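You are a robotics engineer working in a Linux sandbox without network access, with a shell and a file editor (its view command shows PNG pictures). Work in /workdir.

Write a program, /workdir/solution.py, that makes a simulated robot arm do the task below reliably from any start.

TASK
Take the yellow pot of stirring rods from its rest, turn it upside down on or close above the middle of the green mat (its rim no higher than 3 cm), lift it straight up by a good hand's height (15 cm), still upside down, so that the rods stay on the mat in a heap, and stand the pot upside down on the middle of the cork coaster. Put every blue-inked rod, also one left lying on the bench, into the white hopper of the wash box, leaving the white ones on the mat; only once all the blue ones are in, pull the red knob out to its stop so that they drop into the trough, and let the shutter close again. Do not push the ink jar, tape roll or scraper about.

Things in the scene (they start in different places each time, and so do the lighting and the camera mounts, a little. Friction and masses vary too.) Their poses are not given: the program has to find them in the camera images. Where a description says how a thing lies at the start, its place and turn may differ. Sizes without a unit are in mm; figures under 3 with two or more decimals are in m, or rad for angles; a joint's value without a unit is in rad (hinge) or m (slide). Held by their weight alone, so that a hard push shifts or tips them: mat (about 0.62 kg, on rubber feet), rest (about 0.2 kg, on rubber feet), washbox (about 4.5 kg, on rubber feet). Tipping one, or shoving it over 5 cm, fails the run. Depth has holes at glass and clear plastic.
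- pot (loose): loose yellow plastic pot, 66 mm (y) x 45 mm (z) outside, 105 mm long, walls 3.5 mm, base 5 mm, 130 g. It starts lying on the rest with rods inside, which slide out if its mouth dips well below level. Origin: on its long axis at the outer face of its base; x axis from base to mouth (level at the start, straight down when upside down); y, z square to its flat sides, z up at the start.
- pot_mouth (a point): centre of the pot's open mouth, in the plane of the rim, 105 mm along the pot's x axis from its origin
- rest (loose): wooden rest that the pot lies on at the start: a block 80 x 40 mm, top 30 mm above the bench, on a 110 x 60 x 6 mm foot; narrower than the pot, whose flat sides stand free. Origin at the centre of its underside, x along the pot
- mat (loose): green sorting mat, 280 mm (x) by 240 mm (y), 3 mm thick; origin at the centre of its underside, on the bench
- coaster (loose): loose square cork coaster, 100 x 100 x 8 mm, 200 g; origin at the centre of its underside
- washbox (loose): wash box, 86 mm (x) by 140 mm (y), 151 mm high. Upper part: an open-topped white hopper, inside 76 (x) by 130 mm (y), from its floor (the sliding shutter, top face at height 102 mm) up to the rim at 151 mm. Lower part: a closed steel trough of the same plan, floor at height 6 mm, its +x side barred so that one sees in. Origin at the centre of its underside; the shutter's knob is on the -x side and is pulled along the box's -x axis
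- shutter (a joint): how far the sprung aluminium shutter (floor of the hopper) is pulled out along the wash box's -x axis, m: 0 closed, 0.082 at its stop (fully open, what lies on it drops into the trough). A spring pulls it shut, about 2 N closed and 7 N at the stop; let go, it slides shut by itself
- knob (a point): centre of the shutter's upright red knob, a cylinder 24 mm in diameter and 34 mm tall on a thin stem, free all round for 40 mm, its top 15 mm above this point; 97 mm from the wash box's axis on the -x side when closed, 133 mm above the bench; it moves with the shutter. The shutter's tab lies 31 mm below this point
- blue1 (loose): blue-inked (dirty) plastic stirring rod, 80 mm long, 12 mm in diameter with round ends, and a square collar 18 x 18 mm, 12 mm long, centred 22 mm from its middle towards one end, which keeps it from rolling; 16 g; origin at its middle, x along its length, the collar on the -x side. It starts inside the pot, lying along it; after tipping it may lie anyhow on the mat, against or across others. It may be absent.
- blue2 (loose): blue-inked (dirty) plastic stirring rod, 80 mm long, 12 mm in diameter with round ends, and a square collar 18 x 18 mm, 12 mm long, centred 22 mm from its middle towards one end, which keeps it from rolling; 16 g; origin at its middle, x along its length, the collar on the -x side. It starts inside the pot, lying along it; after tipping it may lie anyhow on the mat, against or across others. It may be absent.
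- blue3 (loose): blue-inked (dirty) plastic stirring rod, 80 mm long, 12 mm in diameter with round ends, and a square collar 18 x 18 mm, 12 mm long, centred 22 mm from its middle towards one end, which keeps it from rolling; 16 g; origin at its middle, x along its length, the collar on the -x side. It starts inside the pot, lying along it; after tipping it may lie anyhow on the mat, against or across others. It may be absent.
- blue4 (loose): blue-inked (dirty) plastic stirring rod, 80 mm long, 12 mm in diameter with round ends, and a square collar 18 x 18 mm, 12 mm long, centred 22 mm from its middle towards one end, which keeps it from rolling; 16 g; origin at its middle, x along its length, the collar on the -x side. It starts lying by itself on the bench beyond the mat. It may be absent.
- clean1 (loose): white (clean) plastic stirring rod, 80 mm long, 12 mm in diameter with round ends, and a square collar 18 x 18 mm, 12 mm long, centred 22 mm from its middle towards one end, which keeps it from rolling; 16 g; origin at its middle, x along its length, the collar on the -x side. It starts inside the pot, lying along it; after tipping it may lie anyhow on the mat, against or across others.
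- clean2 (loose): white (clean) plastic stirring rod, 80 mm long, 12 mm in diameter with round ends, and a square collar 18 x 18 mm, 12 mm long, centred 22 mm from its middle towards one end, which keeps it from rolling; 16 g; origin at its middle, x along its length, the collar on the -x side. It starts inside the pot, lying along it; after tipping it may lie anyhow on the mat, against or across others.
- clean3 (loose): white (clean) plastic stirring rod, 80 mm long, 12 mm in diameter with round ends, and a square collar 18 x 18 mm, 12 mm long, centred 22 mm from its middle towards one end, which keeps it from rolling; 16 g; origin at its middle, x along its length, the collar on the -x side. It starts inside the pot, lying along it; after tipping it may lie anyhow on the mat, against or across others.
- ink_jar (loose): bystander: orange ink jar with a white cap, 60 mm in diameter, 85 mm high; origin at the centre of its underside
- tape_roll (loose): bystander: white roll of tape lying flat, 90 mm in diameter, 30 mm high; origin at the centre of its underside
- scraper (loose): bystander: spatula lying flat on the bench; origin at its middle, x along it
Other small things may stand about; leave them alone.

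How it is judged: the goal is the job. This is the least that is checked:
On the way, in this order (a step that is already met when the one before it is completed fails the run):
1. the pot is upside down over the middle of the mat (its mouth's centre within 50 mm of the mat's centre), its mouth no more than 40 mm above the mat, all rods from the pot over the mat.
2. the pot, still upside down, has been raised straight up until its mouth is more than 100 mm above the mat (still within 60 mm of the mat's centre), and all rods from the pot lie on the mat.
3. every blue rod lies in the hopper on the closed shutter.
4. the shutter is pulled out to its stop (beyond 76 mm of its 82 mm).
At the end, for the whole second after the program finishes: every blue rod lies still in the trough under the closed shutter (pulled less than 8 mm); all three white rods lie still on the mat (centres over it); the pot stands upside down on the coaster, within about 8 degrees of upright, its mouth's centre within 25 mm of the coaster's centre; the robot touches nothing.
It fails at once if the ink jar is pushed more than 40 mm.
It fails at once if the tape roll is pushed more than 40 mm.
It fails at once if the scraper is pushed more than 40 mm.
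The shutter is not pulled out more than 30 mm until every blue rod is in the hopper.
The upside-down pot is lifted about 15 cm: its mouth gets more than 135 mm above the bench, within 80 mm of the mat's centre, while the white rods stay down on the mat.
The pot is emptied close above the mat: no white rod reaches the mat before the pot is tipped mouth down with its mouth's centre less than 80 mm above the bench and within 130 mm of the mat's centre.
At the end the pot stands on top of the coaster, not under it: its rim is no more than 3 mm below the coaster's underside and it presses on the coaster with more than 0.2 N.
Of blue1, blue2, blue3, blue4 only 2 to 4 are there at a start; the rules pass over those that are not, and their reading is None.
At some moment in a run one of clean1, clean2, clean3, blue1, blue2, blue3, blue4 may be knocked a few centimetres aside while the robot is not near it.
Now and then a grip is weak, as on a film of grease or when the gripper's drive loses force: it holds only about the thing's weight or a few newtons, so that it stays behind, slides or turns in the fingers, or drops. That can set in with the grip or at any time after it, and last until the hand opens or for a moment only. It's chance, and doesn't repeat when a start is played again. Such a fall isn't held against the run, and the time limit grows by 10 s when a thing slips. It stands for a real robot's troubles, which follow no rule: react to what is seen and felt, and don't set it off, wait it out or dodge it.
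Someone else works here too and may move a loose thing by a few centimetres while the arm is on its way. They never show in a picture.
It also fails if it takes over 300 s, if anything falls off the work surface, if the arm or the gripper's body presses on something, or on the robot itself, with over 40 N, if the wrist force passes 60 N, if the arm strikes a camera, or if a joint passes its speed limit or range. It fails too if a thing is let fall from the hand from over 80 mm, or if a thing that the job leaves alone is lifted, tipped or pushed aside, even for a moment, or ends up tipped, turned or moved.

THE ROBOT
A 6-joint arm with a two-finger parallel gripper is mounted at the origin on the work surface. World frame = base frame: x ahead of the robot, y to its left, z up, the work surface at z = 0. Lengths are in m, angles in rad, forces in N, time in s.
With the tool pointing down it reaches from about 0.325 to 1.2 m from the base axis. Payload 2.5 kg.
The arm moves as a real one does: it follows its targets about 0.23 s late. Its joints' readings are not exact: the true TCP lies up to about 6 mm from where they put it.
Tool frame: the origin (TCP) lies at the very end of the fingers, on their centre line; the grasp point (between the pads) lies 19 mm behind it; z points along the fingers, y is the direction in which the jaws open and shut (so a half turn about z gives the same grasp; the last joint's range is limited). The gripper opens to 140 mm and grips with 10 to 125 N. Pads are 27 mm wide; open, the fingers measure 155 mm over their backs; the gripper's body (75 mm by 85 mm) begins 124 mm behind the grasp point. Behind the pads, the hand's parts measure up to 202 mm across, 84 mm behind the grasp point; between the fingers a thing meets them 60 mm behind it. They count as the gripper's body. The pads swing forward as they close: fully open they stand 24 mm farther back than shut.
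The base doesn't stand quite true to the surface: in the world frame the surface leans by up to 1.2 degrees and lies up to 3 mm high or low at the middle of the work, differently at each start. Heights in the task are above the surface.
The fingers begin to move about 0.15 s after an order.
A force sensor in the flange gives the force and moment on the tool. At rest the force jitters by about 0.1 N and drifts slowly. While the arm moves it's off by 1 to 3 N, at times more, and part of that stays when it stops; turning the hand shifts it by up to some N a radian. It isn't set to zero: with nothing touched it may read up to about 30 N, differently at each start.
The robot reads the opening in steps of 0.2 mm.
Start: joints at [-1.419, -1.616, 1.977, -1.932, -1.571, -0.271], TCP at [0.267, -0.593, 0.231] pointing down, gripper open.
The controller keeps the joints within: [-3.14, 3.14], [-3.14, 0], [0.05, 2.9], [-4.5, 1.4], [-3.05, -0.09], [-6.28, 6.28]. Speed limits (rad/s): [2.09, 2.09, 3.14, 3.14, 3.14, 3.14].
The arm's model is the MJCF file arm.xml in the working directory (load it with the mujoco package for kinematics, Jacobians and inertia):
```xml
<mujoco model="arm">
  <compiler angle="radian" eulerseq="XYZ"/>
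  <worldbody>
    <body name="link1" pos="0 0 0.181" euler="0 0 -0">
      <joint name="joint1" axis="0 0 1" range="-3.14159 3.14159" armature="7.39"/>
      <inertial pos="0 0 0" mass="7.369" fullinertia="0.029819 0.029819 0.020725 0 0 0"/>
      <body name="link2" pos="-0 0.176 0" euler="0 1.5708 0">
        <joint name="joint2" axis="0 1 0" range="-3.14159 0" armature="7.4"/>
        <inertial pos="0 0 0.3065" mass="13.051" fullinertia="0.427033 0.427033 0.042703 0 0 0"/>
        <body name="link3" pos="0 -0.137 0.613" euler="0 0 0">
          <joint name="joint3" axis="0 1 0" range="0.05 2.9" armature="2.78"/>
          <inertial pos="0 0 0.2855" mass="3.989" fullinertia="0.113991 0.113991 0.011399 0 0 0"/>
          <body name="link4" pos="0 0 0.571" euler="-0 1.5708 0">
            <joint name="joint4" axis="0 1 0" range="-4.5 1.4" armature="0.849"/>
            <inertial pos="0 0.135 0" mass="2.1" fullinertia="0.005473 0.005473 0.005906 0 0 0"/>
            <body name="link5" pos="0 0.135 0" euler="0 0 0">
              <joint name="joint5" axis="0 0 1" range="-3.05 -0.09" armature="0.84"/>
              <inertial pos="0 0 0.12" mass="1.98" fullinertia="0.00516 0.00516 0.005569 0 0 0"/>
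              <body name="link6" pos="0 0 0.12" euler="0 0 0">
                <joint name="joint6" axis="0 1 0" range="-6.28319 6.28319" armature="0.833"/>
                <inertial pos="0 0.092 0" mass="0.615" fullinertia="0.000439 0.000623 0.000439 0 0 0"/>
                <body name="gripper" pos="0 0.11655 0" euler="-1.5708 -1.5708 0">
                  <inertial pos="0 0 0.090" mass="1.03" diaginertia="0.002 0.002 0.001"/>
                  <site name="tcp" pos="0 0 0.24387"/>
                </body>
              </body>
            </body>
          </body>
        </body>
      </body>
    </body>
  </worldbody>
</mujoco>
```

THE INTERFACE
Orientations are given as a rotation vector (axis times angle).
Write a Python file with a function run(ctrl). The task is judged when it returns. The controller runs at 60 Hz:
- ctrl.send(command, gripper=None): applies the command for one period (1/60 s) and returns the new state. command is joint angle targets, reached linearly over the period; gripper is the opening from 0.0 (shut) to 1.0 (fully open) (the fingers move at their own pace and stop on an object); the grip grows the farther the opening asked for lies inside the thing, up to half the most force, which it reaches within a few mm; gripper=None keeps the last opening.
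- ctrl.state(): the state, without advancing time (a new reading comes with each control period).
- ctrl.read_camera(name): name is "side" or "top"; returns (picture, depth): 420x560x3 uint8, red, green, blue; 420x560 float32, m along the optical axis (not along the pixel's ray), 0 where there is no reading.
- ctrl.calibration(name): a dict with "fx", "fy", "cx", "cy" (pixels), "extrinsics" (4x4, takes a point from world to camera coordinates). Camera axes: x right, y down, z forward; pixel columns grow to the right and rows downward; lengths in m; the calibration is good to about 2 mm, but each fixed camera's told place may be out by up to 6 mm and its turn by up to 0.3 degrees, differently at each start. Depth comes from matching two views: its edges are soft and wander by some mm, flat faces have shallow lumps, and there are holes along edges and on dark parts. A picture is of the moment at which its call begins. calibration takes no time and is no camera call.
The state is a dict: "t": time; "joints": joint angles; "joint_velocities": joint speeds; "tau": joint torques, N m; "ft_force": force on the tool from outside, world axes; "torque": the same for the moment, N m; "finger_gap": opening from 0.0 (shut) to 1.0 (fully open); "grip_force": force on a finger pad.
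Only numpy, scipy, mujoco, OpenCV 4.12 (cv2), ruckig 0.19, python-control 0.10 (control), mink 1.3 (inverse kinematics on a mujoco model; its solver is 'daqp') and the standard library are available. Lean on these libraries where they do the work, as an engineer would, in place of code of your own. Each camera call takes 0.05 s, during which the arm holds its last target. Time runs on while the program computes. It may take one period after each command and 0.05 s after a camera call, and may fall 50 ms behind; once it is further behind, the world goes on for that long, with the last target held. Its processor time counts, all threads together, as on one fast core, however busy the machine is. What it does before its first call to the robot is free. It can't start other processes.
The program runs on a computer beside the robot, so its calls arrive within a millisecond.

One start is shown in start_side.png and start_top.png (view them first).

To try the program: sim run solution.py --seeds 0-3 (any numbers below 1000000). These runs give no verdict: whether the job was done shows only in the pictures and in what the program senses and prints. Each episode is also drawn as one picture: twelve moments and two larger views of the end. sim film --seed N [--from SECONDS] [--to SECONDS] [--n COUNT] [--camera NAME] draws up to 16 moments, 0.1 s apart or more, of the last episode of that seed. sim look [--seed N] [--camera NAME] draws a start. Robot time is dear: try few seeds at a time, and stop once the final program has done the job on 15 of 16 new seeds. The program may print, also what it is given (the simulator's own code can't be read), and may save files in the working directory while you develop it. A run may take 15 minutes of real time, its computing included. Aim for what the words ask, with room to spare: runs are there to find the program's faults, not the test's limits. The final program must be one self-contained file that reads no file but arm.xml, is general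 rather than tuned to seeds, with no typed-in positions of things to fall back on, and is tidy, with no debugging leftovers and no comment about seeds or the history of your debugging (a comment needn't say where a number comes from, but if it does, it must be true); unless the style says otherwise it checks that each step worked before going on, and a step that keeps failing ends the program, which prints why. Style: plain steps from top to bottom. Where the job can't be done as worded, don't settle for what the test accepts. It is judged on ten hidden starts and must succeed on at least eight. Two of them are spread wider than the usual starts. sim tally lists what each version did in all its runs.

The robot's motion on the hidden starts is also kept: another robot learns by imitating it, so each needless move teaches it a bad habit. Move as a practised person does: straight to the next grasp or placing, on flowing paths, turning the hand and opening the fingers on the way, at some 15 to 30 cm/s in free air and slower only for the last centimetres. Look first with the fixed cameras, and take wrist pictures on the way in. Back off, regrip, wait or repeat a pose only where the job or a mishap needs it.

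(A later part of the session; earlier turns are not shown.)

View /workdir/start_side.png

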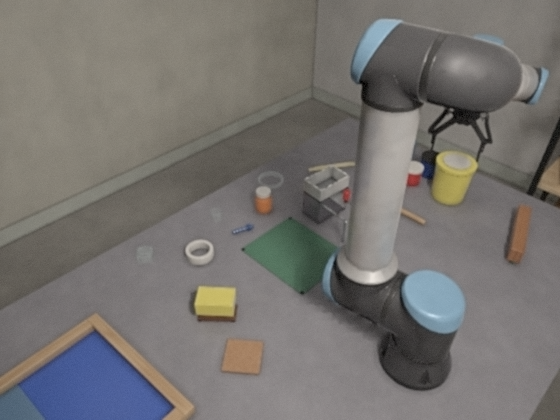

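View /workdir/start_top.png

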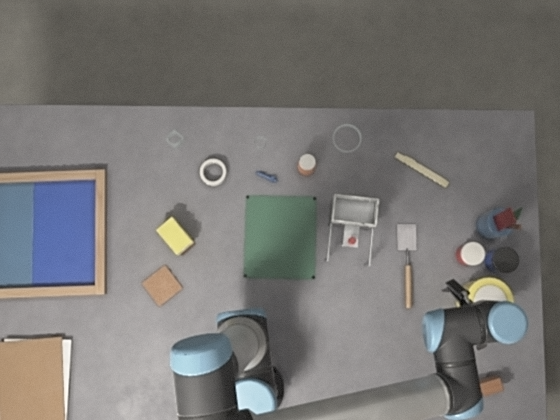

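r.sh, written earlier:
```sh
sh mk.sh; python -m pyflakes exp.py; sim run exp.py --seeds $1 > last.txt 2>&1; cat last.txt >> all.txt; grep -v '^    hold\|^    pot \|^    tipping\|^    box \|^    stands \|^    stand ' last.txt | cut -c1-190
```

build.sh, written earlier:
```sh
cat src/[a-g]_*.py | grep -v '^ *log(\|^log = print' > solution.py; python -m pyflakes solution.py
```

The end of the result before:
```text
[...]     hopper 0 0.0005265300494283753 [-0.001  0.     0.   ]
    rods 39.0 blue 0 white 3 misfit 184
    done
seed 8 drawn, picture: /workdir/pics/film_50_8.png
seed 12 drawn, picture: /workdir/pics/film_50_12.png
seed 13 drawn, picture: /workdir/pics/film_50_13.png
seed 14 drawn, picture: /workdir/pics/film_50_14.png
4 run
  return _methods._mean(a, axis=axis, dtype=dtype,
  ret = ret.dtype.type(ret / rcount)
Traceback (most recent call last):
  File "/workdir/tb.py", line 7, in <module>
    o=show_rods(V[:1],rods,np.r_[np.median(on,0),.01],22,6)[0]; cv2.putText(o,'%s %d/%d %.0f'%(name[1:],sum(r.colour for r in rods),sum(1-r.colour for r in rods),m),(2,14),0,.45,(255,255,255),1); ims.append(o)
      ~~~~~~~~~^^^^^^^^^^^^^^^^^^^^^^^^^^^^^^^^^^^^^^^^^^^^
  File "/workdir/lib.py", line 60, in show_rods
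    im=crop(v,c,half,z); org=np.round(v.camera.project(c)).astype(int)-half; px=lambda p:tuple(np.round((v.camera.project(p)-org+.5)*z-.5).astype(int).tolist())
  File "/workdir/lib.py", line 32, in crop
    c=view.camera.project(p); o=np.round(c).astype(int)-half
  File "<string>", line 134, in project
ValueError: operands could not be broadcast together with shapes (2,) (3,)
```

```bash
cd /workdir && sh build.sh; wc -l src/*.py solution.py; cat src/a_head.py src/b_cam.py src/c_arm.py
```

```bash
cd /workdir && cat src/d_scene.py
```

```bash
cd /workdir && cat src/e_pot.py
```

```bash
cd /workdir && cat src/f_a_rods.py
```

```bash
cd /workdir && cat src/f_grasp.py
```

```bash
cd /workdir && cat src/g_job.py; cat build.sh r.sh; sim tally
```

```text
   111 src/a_head.py
   344 src/b_cam.py
   244 src/c_arm.py
   206 src/d_scene.py
   339 src/e_pot.py
   304 src/f_a_rods.py
   126 src/f_grasp.py
   311 src/g_job.py
    16 src/rec.py
    58 src/x1.py
    14 src/x2.py
    23 src/x3.py
    14 src/x5.py
     9 src/x7.py
  1967 solution.py
  4086 total
"""Tip the pot of rods out on the mat, stand it on the coaster and drop the blue rods into the wash box.

Positions are in the bench frame: the robot's frame, levelled so that the bench is z = 0.
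A hand pose is (x, y, z, yaw, tilt) of the TCP: the jaws open level and square to the heading `yaw`,
and the fingers point down, swung towards that heading by `tilt`.
"""
import collections
import contextlib
import itertools
import time

import cv2
import mujoco
import numpy as np
import ruckig
from scipy.interpolate import CubicSpline, PchipInterpolator
from scipy.ndimage import gaussian_filter1d
from scipy.optimize import least_squares
from scipy.signal import bilinear, lfilter
from scipy.spatial.transform import Rotation

cv2.setNumThreads(1)

log = print
DT = 1 / 60
UP = np.array([0.0, 0.0, 1.0])

# Sizes from the task, m.
MAX_GAP = 0.140
GRASP_BACK = 0.019
POT_SIZE = np.array([0.105, 0.066, 0.045])
REST_TOP = 0.030
MAT_SIZE = np.array([0.280, 0.240, 0.003])
COASTER_SIZE = np.array([0.100, 0.100, 0.008])
HOPPER_FLOOR, HOPPER_RIM = 0.102, 0.151
KNOB_X, KNOB_Z, KNOB_TOP, KNOB_RADIUS = -0.097, 0.133, 0.148, 0.012
SHUTTER_TRAVEL = 0.082
ROD_HALF, ROD_RADIUS, COLLAR_AT, COLLAR_WIDTH = 0.040, 0.006, -0.022, 0.018


class Failure(Exception):
    """A step did not work and cannot be put right."""


class Slip(Exception):
    """The thing is no longer held as it should be."""


# ---------------------------------------------------------------- geometry

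def heading(yaw):
    return np.array([np.cos(yaw), np.sin(yaw), 0.0])


def turn(yaw, tilt=0.0):
    """Axes whose x points along `yaw`, raised by `tilt`, with y level."""
    c, s, ct, st = np.cos(yaw), np.sin(yaw), np.cos(tilt), np.sin(tilt)
    return np.array([[c * ct, -s, -c * st], [s * ct, c, -s * st], [st, 0.0, ct]])


def hand_axes(pose):
    return turn(pose[3], pose[4]) * [1, -1, -1]


def nearest_angle(angle, to, period=np.pi):
    return to + (angle - to + period / 2) % period - period / 2


def corners(size):
    return np.array(list(itertools.product((-0.5, 0.5), repeat=3))) * size


def raised(pose, by):
    return pose + [0, 0, by, 0, 0]


def along_fingers(pose, by):
    return pose + [*(by * hand_axes(pose)[:, 2]), 0, 0]


def block(low, high):
    return corners(np.subtract(high, low)) + np.add(high, low) / 2


def tip_setback(gap):
    """How far the fingertips stand behind the TCP; they swing on links 100 mm long."""
    return 0.1 - np.sqrt(0.01 - (0.465 * gap) ** 2)


def hand_boxes(gap):
    """The hand as boxes (low corner, high corner) in the tool frame: the pads first, then links, body and wrist."""
    half, tip = gap / 2, -tip_setback(gap)
    right = [((-0.0135, half, tip - 0.065), (0.0135, half + 0.0075, tip)),
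             ((-0.0135, half, tip - 0.062), (0.0135, half + 0.018, tip - 0.040)),
             ((-0.019, 0.0, tip - 0.100), (0.019, half + 0.032, tip - 0.062)),
             ((-0.019, 0.0, -0.190), (0.019, max(half + 0.025, 0.066), tip - 0.100))]
    boxes = [box for low, high in right
             for box in ((low, high), ((low[0], -high[1], low[2]), (high[0], -low[1], high[2])))]
    return np.array(boxes + [((-0.038, -0.043, -0.245), (0.038, 0.043, -0.143)),
                             ((-0.047, -0.047, -0.410), (0.047, 0.047, -0.245))])


def hand_shapes(pose, gap):
    return [block(*box) @ hand_axes(pose).T + pose[:3] for box in hand_boxes(gap)]


def clearance(points, axes, origin, boxes):
    """Least distance from some points to boxes that are given in a frame."""
    local = (points - origin) @ axes
    beyond = np.maximum(boxes[:, None, 0] - local, local - boxes[:, None, 1])
    return (np.linalg.norm(np.maximum(beyond, 0), axis=2) + np.minimum(beyond.max(2), 0)).min(initial=1.0)


# ---------------------------------------------------------------- cameras

class Camera:
    """A fixed camera, with its pose in the bench frame."""

    def __init__(self, ctrl, name):
        cal = ctrl.calibration(name)
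        self.name = name
        self.focal = np.array([cal["fx"], cal["fy"]])
        self.centre = np.array([cal["cx"], cal["cy"]])
        pose = np.linalg.inv(cal["extrinsics"])
        self.axes, self.place = pose[:3, :3], pose[:3, 3]
        self.depth_scale = 1.0
        self.grid = self.rays(np.dstack(np.meshgrid(np.arange(560), np.arange(420)))).astype(np.float32)

    def rays(self, pixels):
        flat = (np.asarray(pixels) - self.centre) / self.focal
        return np.concatenate([flat, np.ones_like(flat[..., :1])], axis=-1)

    def project(self, points):
        local = (points - self.place) @ self.axes
        return local[..., :2] / local[..., 2:] * self.focal + self.centre

    def slope(self, point):
        """Pixels per metre that a point moves, as a 2 x 3 matrix."""
        return (self.project(point + 1e-3 * np.eye(3)) - self.project(point)).T / 1e-3

    def at_height(self, pixels, z):
        rays = self.rays(pixels) @ self.axes.T
        return self.place + rays * (z - self.place[2]) / rays[..., 2:]

    def cloud(self, depth):
        local = self.grid * (self.depth_scale * depth[..., None])
        return local @ self.axes.T.astype(np.float32) + self.place.astype(np.float32)

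    def bench_plane(self, rgb, depth):
        """Normal of the bench and a point on it; also takes the bench's colour as the neutral grey."""
        points = self.cloud(depth)
        bench = (depth > 0) & in_work_area(points) & (np.abs(points[..., 2]) < 0.035)
        self.grey = np.median(rgb[bench], axis=0).astype(np.float32)
        points = points[bench][::5]
        rows = np.c_[points[:, :2] - WORK_MIDDLE, np.ones(len(points))]
        keep = np.ones(len(points), bool)
        for _ in range(4):
            plane = np.linalg.lstsq(rows[keep], points[keep, 2], rcond=None)[0]
            error = points[:, 2] - rows @ plane
            keep = np.abs(error) < 2.2 * error[keep].std()
        normal = np.r_[-plane[:2], 1.0]
        return normal / np.linalg.norm(normal), np.r_[WORK_MIDDLE, plane[2]]


WORK_MIDDLE = np.array([0.5, 0.0])


def in_work_area(points):
    return (np.abs(points[..., 0] - WORK_MIDDLE[0]) < 0.42) & (np.abs(points[..., 1]) < 0.58)


def expose(ctrl, name, frames):
    """Mean picture and mean depth of several frames."""
    pictures, depths = zip(*[ctrl.read_camera(name) for _ in range(frames)])
    readings = sum((depth > 0).astype(np.float32) for depth in depths)
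    return sum(p.astype(np.float32) for p in pictures) / frames, sum(depths) / np.maximum(readings, 1)


class View:
    """A picture, its colours relative to the bench's grey, with the hand's pose and the pixels that the robot hides."""

    def __init__(self, camera, rgb, depth, arm):
        self.camera, self.depth = camera, depth
        self.rgb = rgb / camera.grey
        self.behind_arm = np.zeros(depth.shape, np.uint8)
        self.pose, self.gap, self.holding = arm.pose, arm.gap, arm.holding
        self.cover(self.behind_arm, arm.link_shapes(arm.state["joints"]))
        shapes = hand_shapes(self.pose, self.gap)
        if arm.holding:  # the far finger hides nothing of the thing held
            far = int((camera.place - self.pose[:3]) @ hand_axes(self.pose)[:, 1] > 0)
            del shapes[far:6:2]
        self.hidden = self.behind_arm.copy()
        self.cover(self.hidden, shapes)

    def cover(self, mask, shapes):
        for shape in shapes:
            pixels = np.clip(self.camera.project(shape), -2000, 2000)
            cv2.fillConvexPoly(mask, cv2.convexHull(np.round(pixels).astype(np.int32)), 1)

    def marks(self, points):
        mask = np.zeros_like(self.hidden)
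        column, row = np.round(self.camera.project(points)).astype(int).T
        mask[np.clip(row, 0, 419), np.clip(column, 0, 559)] = 1
        return mask

    def shows(self, pixels, mask=None):
        mask = self.hidden if mask is None else mask
        column, row = np.moveaxis(np.round(pixels).astype(int), -1, 0)
        return mask[np.clip(row, 0, 419), np.clip(column, 0, 559)] == 0

    def sample(self, pixels):
        return cv2.remap(self.rgb, pixels.astype(np.float32), None, cv2.INTER_LINEAR)

    def window(self, points, margin):
        """Slices of the picture around some points, and the slices' first pixel."""
        pixels = self.camera.project(points).reshape(-1, 2)
        low = np.clip(pixels.min(0) - margin, 0, (556, 416)).astype(int)
        high = np.clip(pixels.max(0) + margin, low + 4, (560, 420)).astype(int)
        return np.s_[low[1]:high[1], low[0]:high[0]], low


# Colour tests: each is above 1 on its own kind of thing.

def yellow(r, g, b):
    return (g - b - np.maximum(r - g, 2.2 * (g - r))) / (g + 0.15) / 0.08


def green(r, g, b):
    return (g - (r + b) / 2) / (g + 0.05) / 0.07


def cork(r, g, b):
    return np.minimum(r - g - 0.4 * (g - b), g - b) / (r + 0.1) / 0.05


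def red(r, g, b):
    return (r - 1.6 * g + 0.6 * b) / (r + 0.1) / 0.20


def blue(r, g, b):
    return (b - np.maximum(r, g)) / (b + 0.1) / 0.06


def blobs(view, colour, z):
    """Patches of a colour in the work area, taken to lie at height z: (area, centre, sides, yaw of long side)."""
    mask = (colour(*cv2.split(view.rgb)) > 1) & (view.hidden == 0)
    found = []
    for contour in cv2.findContours(mask.astype(np.uint8), cv2.RETR_EXTERNAL, cv2.CHAIN_APPROX_NONE)[0]:
        if len(contour) < 10:
            continue
        points = view.camera.at_height(contour[:, 0], z)[:, :2].astype(np.float32)
        centre, sides, angle = cv2.minAreaRect(points)
        if in_work_area(np.array(centre)):
            yaw = np.radians(angle + 90 * (sides[1] > sides[0]))
            found.append((cv2.contourArea(points), np.array(centre), np.sort(sides)[::-1], yaw))
    return found


def hull_distances(pixels, shape):
    """Signed distances of pixels from each side of the convex hull of the pixels `shape`, and the sides' normals."""
    hull = shape[cv2.convexHull(shape.astype(np.float32), returnPoints=False)[:, 0]]
    edges = np.roll(hull, -1, axis=0) - hull
    normals = edges[:, ::-1] * [1, -1] / (np.linalg.norm(edges, axis=1, keepdims=True) + 1e-9)
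    return normals @ pixels.T - (hull * normals).sum(1, keepdims=True), normals


def outside_by(pixels, shape):
    return hull_distances(pixels, shape)[0].max(0)


DISC = cv2.getStructuringElement(cv2.MORPH_ELLIPSE, (11, 11))


Fit = collections.namedtuple("Fit", "pose match agreement gain")


def fit_patch(views, colour, shape, guess, spread, between=lambda: None):
    """Fit a convex shape to the patch of its colour; `shape` gives its corners for parameters and a view.

    `spread` says how far each parameter may be from `guess`. Returns the parameters, the share of the shape's
    unhidden pixels that have the colour, their number less that of the others, and its gain over the guess.
    """
    guess, spread = np.asarray(guess, float), np.asarray(spread, float)
    patches = []
    for view in views:
        window, origin = view.window(shape(guess, view), 20)
        score = colour(*cv2.split(view.rgb[window]))
        pixels = np.dstack(np.indices(score.shape)[::-1]) + origin
        free = view.hidden[window] == 0
        inside = score[free & (score > 1)]
        level = max(0.45 * np.median(inside), 0.8) if len(inside) > 20 else 1.0
        member = np.clip(score / level - 0.5, 0, 1)
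        member = cv2.morphologyEx(cv2.medianBlur(member.astype(np.float32), 3), cv2.MORPH_CLOSE, DISC)  # fills labels
        use = free | ((member == 1) & (view.behind_arm[window] == 0))
        use[1::2, ::2] = use[::2, 1::2] = False
        patches.append((view, pixels[use].astype(float), member[use]))
    member = np.concatenate([patch[2] for patch in patches])

    def cover(steps, softness):  # the last parameter lets the whole patch look a little large or small
        between()
        pose = guess + steps[:-1] * spread
        distance = np.concatenate([outside_by(pixels, view.camera.project(shape(pose, view))) for view, pixels, _ in patches])
        return np.clip(0.5 - (distance - 0.3 * steps[-1]) / softness, 0, 1)

    steps = np.zeros(len(guess) + 1)
    for softness in (5.0, 2.0):
        steps = least_squares(lambda s: np.r_[cover(s, softness) - member, 0.7 * s], steps, max_nfev=8, ftol=3e-3).x
    before, after = cover(np.r_[0 * guess, steps[-1]], 2.0), cover(steps, 2.0)
    votes = 2 * (2 * member - 1)  # only every second pixel was used
    return Fit(guess + steps[:-1] * spread, after @ member / (after.sum() + 10), after @ votes, (after - before) @ votes)


def sharpen(view, shape, pose, spread):
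    """Refine a fit on the steps in the picture along the shape's outline, which are sharper than its colour."""
    hull = cv2.convexHull(view.camera.project(shape(pose)).astype(np.float32))[:, 0]
    edge = np.concatenate([np.linspace(a, b, int(np.linalg.norm(b - a)))[3:-3] for a, b in zip(hull, np.roll(hull, 1, 0))])
    edge = edge[view.shows(edge, cv2.dilate(view.hidden, np.ones((7, 7))))]
    if len(edge) < 30:
        return pose
    distances, normals = hull_distances(edge, hull)
    outward, across = normals[distances.argmax(0)], np.linspace(-2.5, 2.5, 11)
    for _ in range(2):
        profiles = view.sample(edge[:, None] + across[:, None] * outward[:, None])
        profiles -= profiles[:, -1:]
        share = np.einsum("ntc,nc->nt", profiles, profiles[:, 0]) / ((profiles[:, :1] ** 2).sum(2) + 1e-6)
        edge = edge + outward * (across[0] + np.trapezoid(np.clip(share, 0, 1), across))[:, None]

    def errors(p):  # the last parameter lets the whole outline look a little large or small
        return np.r_[outside_by(edge, view.camera.project(shape(pose + p[:-1] * spread))) - p[-1], p[:-1], 3 * p[-1]]

    return pose + spread * least_squares(errors, np.zeros(len(pose) + 1), loss="cauchy", f_scale=0.7).x[:-1]


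def slab(size, base=0.0):
    """Shape of a box that lies flat at height `base`; its parameters are x, y and yaw."""
    return lambda p, view=None: corners(size) @ turn(p[2]).T + [p[0], p[1], base + size[2] / 2]


def find_slab(view, colour, size, base, what):
    """Search the whole work area for a box of known colour and size."""
    found = [b for b in blobs(view, colour, base + size[2]) if b[0] > 0.5 * size[0] * size[1]]
    if found:
        _, centre, sides, yaw = min(found, key=lambda b: np.abs(b[2] - size[:2]).sum())
        pose, match, *_ = fit_patch([view], colour, slab(size, base), [*centre, yaw], [0.02, 0.02, 0.3])
        if match > 0.7:
            return sharpen(view, slab(size, base), pose, np.array([0.005, 0.005, 0.05]))
    raise Failure(f"the {what} is not to be seen")


def level_cameras(cameras, exposures):
    """Move the cameras into the bench frame; returns its axes and origin in the robot's frame.
< truncated lines 368-404 >
...ot = pad[1::2], pad[::2]
        lines = [(tip[i], tip[i] + 0.5 * (root[i] - tip[i])) for i in range(4)]
        lines += [(tip[i], tip[j]) for i, j in ((0, 1), (1, 3), (3, 2), (2, 0))]
        points = np.concatenate([np.linspace(a, b, 2 + int(np.linalg.norm(b - a)))[1:] for a, b in lines])
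        distances, normals = hull_distances(points, pad)
        keep = (distances.max(0) > -0.02) & view.shows(points, view.behind_arm)
        for other in shapes[:k] + shapes[k + 1:]:
            keep &= outside_by(points, other) > 1.0
        edge.append(points[keep])
        outward.append(normals[distances.argmax(0)[keep]])
    edge, outward = np.concatenate(edge), np.concatenate(outward)
    if len(edge) < 15:
        return np.zeros(2), np.zeros((2, 2))

    def contrast(shifts):
        light, dark = (view.sample(edge + shifts[:, None] + side * outward).mean(2) for side in (0.9, -0.9))
        return np.tanh((light - dark) / 0.5) * np.clip((0.8 - dark) / 0.25, 0, 1)

    shift = np.zeros(2)
    for step in (0.5, 0.1):
        shifts = shift + step * np.array(list(itertools.product(range(-9, 10), repeat=2)))
        scores = contrast(shifts)
        unlikely = np.einsum("ni,ij,nj->n", shifts, np.linalg.inv(doubt + 0.3 * np.eye(2)), shifts)
        best = (scores.sum(1) - 0.01 * unlikely ** 2).argmax()
        shift = shifts[best]
    if scores[best].mean() < 0.15 or unlikely[best] > 12:
        return np.zeros(2), np.zeros((2, 2))
    return shift, 0.5 * (outward.T * np.clip(scores[best], 0, 1)) @ outward


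def find_washbox(views, guess, reach, swing, between=lambda: None):
    """Pose of the wash box: the thin bright rim of the hopper is searched for around a guess."""
    box = np.array([[-1, -1, 0], [1, -1, 0], [1, 1, 0], [-1, 1, 0]]) * [0.0405, 0.0675, 0] + HOPPER_RIM * UP
    rim = np.concatenate([np.linspace(a, b, 12, endpoint=False) for a, b in zip(box, np.roll(box, -1, axis=0))])
    ridges = []
    for view in views:
        light = np.log(view.rgb.min(2) + 0.1)
        ridges.append(np.tanh((light - cv2.GaussianBlur(light, (0, 0), 2)) / 0.2) * (view.hidden == 0))
    pose = np.array(guess, float)
    for reach, swing, count in ((reach, swing, 2 * int(reach / 0.004) + 1), (0.004, 0.05, 9), (0.001, 0.015, 5)):
        shifts = np.array(list(itertools.product(np.linspace(-reach, reach, count), repeat=2)))
        best = (-np.inf, pose)
        for yaw in pose[2] + np.linspace(-swing, swing, max(5, 2 * int(swing / 0.06) + 1)):
            points = rim @ turn(yaw).T + [*pose[:2], 0]
            scores = 0
            between()
            for view, ridge in zip(views, ridges):
                pixels = view.camera.project(points) + shifts[:, None] @ view.camera.slope(points.mean(0))[:, :2].T
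                scores += cv2.remap(ridge, pixels.astype(np.float32), None, cv2.INTER_LINEAR).mean(1)
            if scores.max() > best[0]:
                best = (scores.max(), np.r_[pose[:2] + shifts[scores.argmax()], yaw])
        score, pose = best
    return pose, score


def find_knob(view):
    """Rough place of the red knob: the red patch of its size that stands high above the bench."""
    found = []
    for area, centre, sides, _ in blobs(view, red, KNOB_TOP):
        column, row = np.round(view.camera.project(np.r_[centre, KNOB_TOP])).astype(int)
        depth = view.depth[row - 3:row + 4, column - 3:column + 4]
        if depth.any() and sides[0] < 0.045:
            z = (view.camera.place + view.camera.axes @ view.camera.rays([column, row]) * np.median(depth[depth > 0]))[2]
            if 0.08 < z < 0.18:
                found.append((area, *centre))
    if not found:
        raise Failure("the knob is not to be seen")
    return np.array(max(found)[1:])


# ---------------------------------------------------------------- motion

# The links as capsules: body, two ends in its frame, radius.
LINKS = [(0, (0, 0, 0.03), (0, 0, 0.2), 0.10), (1, (0, 0, 0), (0, 0.21, 0), 0.10), (2, (0, 0, 0), (0, 0, 0.613), 0.07),
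         (3, (0, 0.16, 0), (0, 0, 0), 0.08), (3, (0, 0, 0), (0, 0, 0.571), 0.055), (4, (0, -0.02, 0), (0, 0.135, 0), 0.062),
         (5, (0, 0, -0.02), (0, 0, 0.12), 0.062), (6, (0, -0.02, 0), (0, 0.07, 0), 0.06)]
JOINT_SPEEDS = np.array([2.09, 2.09, 3.14, 3.14, 3.14, 3.14])
FREE_SPEED = 0.28  # m/s
LAG = 0.0855  # s, time constant of the joints' second-order lag
BALL = np.array([v / np.linalg.norm(v) for v in itertools.product((-1, 0, 1), repeat=3) if any(v)])


class Stroke:
    """One jerk-limited movement that makes a given change."""

    def __init__(self, change, start, length, speed, acceleration):
        profile = ruckig.InputParameter(1)
        profile.current_position, profile.target_position = [0.0], [1.0]
        profile.max_velocity = [speed / length]
        profile.max_acceleration = [acceleration / length]
        self.timing = ruckig.Trajectory(1)
        for abruptness in (7.13, 6.71, 6.37):  # ruckig refuses limits that just meet
            profile.max_jerk = [abruptness * acceleration / length]
            with contextlib.suppress(ruckig.RuckigError):
                ruckig.Ruckig(1).calculate(profile, self.timing)
                break
        self.change, self.start, self.end = change, start, start + self.timing.duration

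    def at(self, clock):
        return self.change * self.timing.at_time(min(max(clock - self.start, 0), self.timing.duration))[0][0]


class Arm:
    """Moves the hand along overlapping strokes, which add up to a flowing path."""

    def __init__(self, ctrl, bench_axes, bench_origin):
        self.ctrl = ctrl
        self.axes, self.origin = bench_axes, bench_origin
        self.model = mujoco.MjModel.from_xml_path("arm.xml")
        self.data = mujoco.MjData(self.model)
        self.state = ctrl.state()
        self.joints = np.array(self.state["joints"])
        self.bias = np.zeros(5)  # true hand pose minus the pose that the joints tell
        self.gap_order = MAX_GAP
        self.holding, self.slack = False, 0.0
        self.clock, self.stepped_at = 0.0, self.state["t"]
        self.strokes, self.idle = [], 0.0
        self.base = self.order = self.goal = np.zeros(5)
        self.base = self.order = self.goal = self.pose
        self.forces = [self.state["ft_force"]]
        self.last_send = time.process_time()

    def forward(self, joints):
        self.data.qpos[:] = joints
        mujoco.mj_kinematics(self.model, self.data)
        return self.data.site_xpos[0], self.data.site_xmat[0].reshape(3, 3)

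    def inverse(self, pose, joints, rounds=3):
        place, axes = self.axes @ pose[:3] + self.origin, self.axes @ hand_axes(pose)
        jacobian = np.zeros((6, 6))
        for _ in range(rounds):
            now, now_axes = self.forward(joints)
            mujoco.mj_comPos(self.model, self.data)
            mujoco.mj_jacSite(self.model, self.data, jacobian[:3], jacobian[3:], 0)
            error = np.r_[place - now, cv2.Rodrigues(axes @ now_axes.T)[0][:, 0]]
            change = np.linalg.solve(jacobian.T @ jacobian + 1e-6 * np.eye(6), jacobian.T @ error)
            joints = joints + change / max(1.0, np.abs(change).max() / 0.3)
        return joints

    def joint_path(self, poses):
        """Joints for a run of poses; empty unless the arm stays well within its range and clear of itself."""
        path = []
        joints = np.array([np.arctan2(poses[0][1], poses[0][0]) - 0.4, -1.6, 2.3, -2.3, -1.57, 0.0])
        joints[5] = joints[0] - poses[0][3]
        for k, pose in enumerate(poses):
            joints = self.inverse(pose, joints, 4 if k else 8)
            missed = np.linalg.norm(self.forward(joints)[0] - self.axes @ pose[:3] - self.origin)
            wrist = np.hypot(*self.data.xpos[6, :2])
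            if missed > 0.003 or wrist < 0.25 or not (0.4 < joints[2] < 2.78 and -2.8 < joints[4] < -0.35 and abs(joints[5]) < 6):
                return []
            path.append(joints)
        return path

    def link_shapes(self, joints):
        """Points that enclose each link of the arm."""
        self.forward(joints)
        shapes = []
        for body, start, end, radius in LINKS:
            ends = np.array([start, end]) @ self.data.xmat[body].reshape(3, 3).T + self.data.xpos[body]
            shapes.append(((ends - self.origin) @ self.axes + radius * BALL[:, None]).reshape(-1, 3))
        return shapes

    @property
    def pose(self):
        """Where the hand is now."""
        place, axes = self.forward(self.state["joints"])
        axes = self.axes.T @ axes
        yaw = nearest_angle(np.arctan2(axes[0, 1], -axes[1, 1]), self.order[3], 2 * np.pi)
        tilt = np.arctan2(axes[:, 2] @ heading(yaw), -axes[2, 2])
        return np.r_[self.axes.T @ (place - self.origin), yaw, tilt] + self.bias

    @property
    def aim(self):
        """Where the hand will be after the strokes under way."""
        return self.goal + self.bias

    @property
    def gap(self):
        return self.state["finger_gap"] * MAX_GAP

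    @property
    def time_left(self):
        return max([stroke.end - self.clock for stroke in self.strokes] + [0.0])

    def force(self):
        return self.axes.T @ np.mean(self.forces[-5:], axis=0)

    def step(self):
        """Send one command, making up for the time of a camera call and keeping the joints below their top speed."""
        period = DT + min(self.ctrl.state()["t"] - self.stepped_at, 0.05)
        advance = period
        for _ in range(3):
            self.order = self.base + sum(stroke.at(self.clock + advance) for stroke in self.strokes)
            joints = self.inverse(self.order, self.joints)
            haste = (np.abs(joints - self.joints) / (period * JOINT_SPEEDS)).max()
            if haste < 0.88 or not self.strokes:
                break
            advance *= 0.85 / haste
        self.joints = joints
        self.clock += advance
        while self.strokes and self.strokes[0].end <= self.clock:
            self.base = self.base + self.strokes.pop(0).change
        self.idle = 0.0 if self.strokes else self.idle + DT
        self.send(joints)

    def send(self, joints):
        self.state = self.ctrl.send(joints, float(np.clip(self.gap_order / MAX_GAP, 0, 1)))
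        self.stepped_at = self.state["t"]
        self.forces = self.forces[-30:] + [self.state["ft_force"]]
        self.last_send = time.process_time()
        empty = self.state["grip_force"] < 0.3 and self.gap < self.gap_order + 0.0005
        self.slack = self.slack + DT if self.holding and empty else 0.0
        if self.slack > 0.15:
            self.holding = False
            self.stop()
            raise Slip("it slid out of the fingers")

    def stop(self):
        self.strokes, self.base, self.goal = [], self.order, self.order

    def swing(self, path, length, speed, acceleration):
        """Run a fast curved path from rest to rest; `path` turns progress (0 to 1) into a hand pose.

        The joints' lag would cut its curves, so the orders lead the path by what the lag takes away.
        """
        knots = np.linspace(0, 1, 22)
        route = [self.inverse(self.goal, self.joints)]
        for knot in knots:
            route.append(self.inverse(path(knot) - self.bias, route[-1]))
            self.keep_moving()
        route = CubicSpline(knots, route[1:])
        for speed in speed * 0.95 ** np.arange(20):
            stroke = Stroke(1.0, 0.0, length, speed, acceleration)
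            ordered = np.array([stroke.at(t) for t in np.arange(0, stroke.end + 0.35, DT)])
            reached = lfilter(*bilinear([1], [LAG ** 2, 2.08 * LAG, 1], 1 / DT), ordered)
            rate = np.gradient(reached, DT)[:, None]
            if (np.abs(route(reached, 1) * rate) < 0.86 * JOINT_SPEEDS).all():
                break
        orders = route(reached) + route(reached, 1) * (ordered - reached)[:, None] + route(reached, 2) * (LAG * rate) ** 2
        self.run()
        for progress, joints in zip(ordered, orders):
            self.joints, self.order = joints, path(progress) - self.bias
            self.send(joints)
        self.stop()

    def keep_moving(self):
        """Called from long computations, so that the arm goes on meanwhile."""
        if time.process_time() - self.last_send > 0.009:
            self.step()

    def wait(self, seconds):
        for _ in range(round(seconds / DT)):
            self.step()

    def stroke_to(self, pose, speed, overlap):
        """A straight stroke to a pose that begins `overlap` seconds before those under way end."""
        change = pose - self.aim
        length = max(np.linalg.norm(change[:3]), 0.2 * np.linalg.norm(change[3:]), 1e-4)
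        return Stroke(change, self.clock + max(self.time_left - overlap, 0.0), length, speed, 0.9)

    def preview(self, pose, speed, overlap):
        """Poses that the hand would pass through while such a stroke overlaps those under way."""
        strokes = self.strokes + [self.stroke_to(pose, speed, overlap)]
        times = np.linspace(strokes[-1].start, self.clock + self.time_left, 9)
        return np.array([self.base + self.bias + sum(stroke.at(t) for stroke in strokes) for t in times])

    def go(self, pose, speed=FREE_SPEED, overlap=0.0):
        """Queue a stroke."""
        self.strokes.append(self.stroke_to(pose, speed, overlap))
        self.goal, self.idle = pose - self.bias, 0.0

    def run(self, until=0.0):
        """Carry on until the strokes have only `until` seconds left."""
        while self.time_left > until:
            self.step()

    def settle(self):
        """Carry on until the hand has come to rest at its aim."""
        self.run()
        for _ in range(45):
            if np.abs((self.pose - self.aim) * [1, 1, 1, 0.1, 0.1]).max() < 0.0008:
                break
            self.step()

    def feel_way(self, limit=4.5):
        """Carry on to the end of the strokes, unless the hand meets something: then ease off it and return True."""
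        self.forces = self.forces[-1:]
        while np.linalg.norm(self.forces[-1] - np.median(self.forces[-20:], axis=0)) < limit:
            if self.idle > 0.6 or (not self.strokes and np.linalg.norm((self.pose - self.aim)[:3]) < 0.0007):
                return False
            self.step()
        here = self.pose - self.bias
        back = (here - self.order) / max(np.linalg.norm((here - self.order)[:3]), 1e-3)
        self.stop()
        self.base = self.goal = here + 0.005 * back
        self.wait(0.07)
        self.base = self.goal = here + 0.001 * back
        self.wait(0.15)
        return True

    def grip(self, opening):
        """Order an opening and wait until the fingers have stopped; returns whether they hold something."""
        self.holding = False
        self.gap_order = opening
        self.wait(0.2)
        for _ in range(30):
            before = self.gap
            self.wait(0.035)
            if abs(self.gap - before) < 0.0003:
                break
        self.holding = self.state["grip_force"] > 1.0
        return self.holding
```

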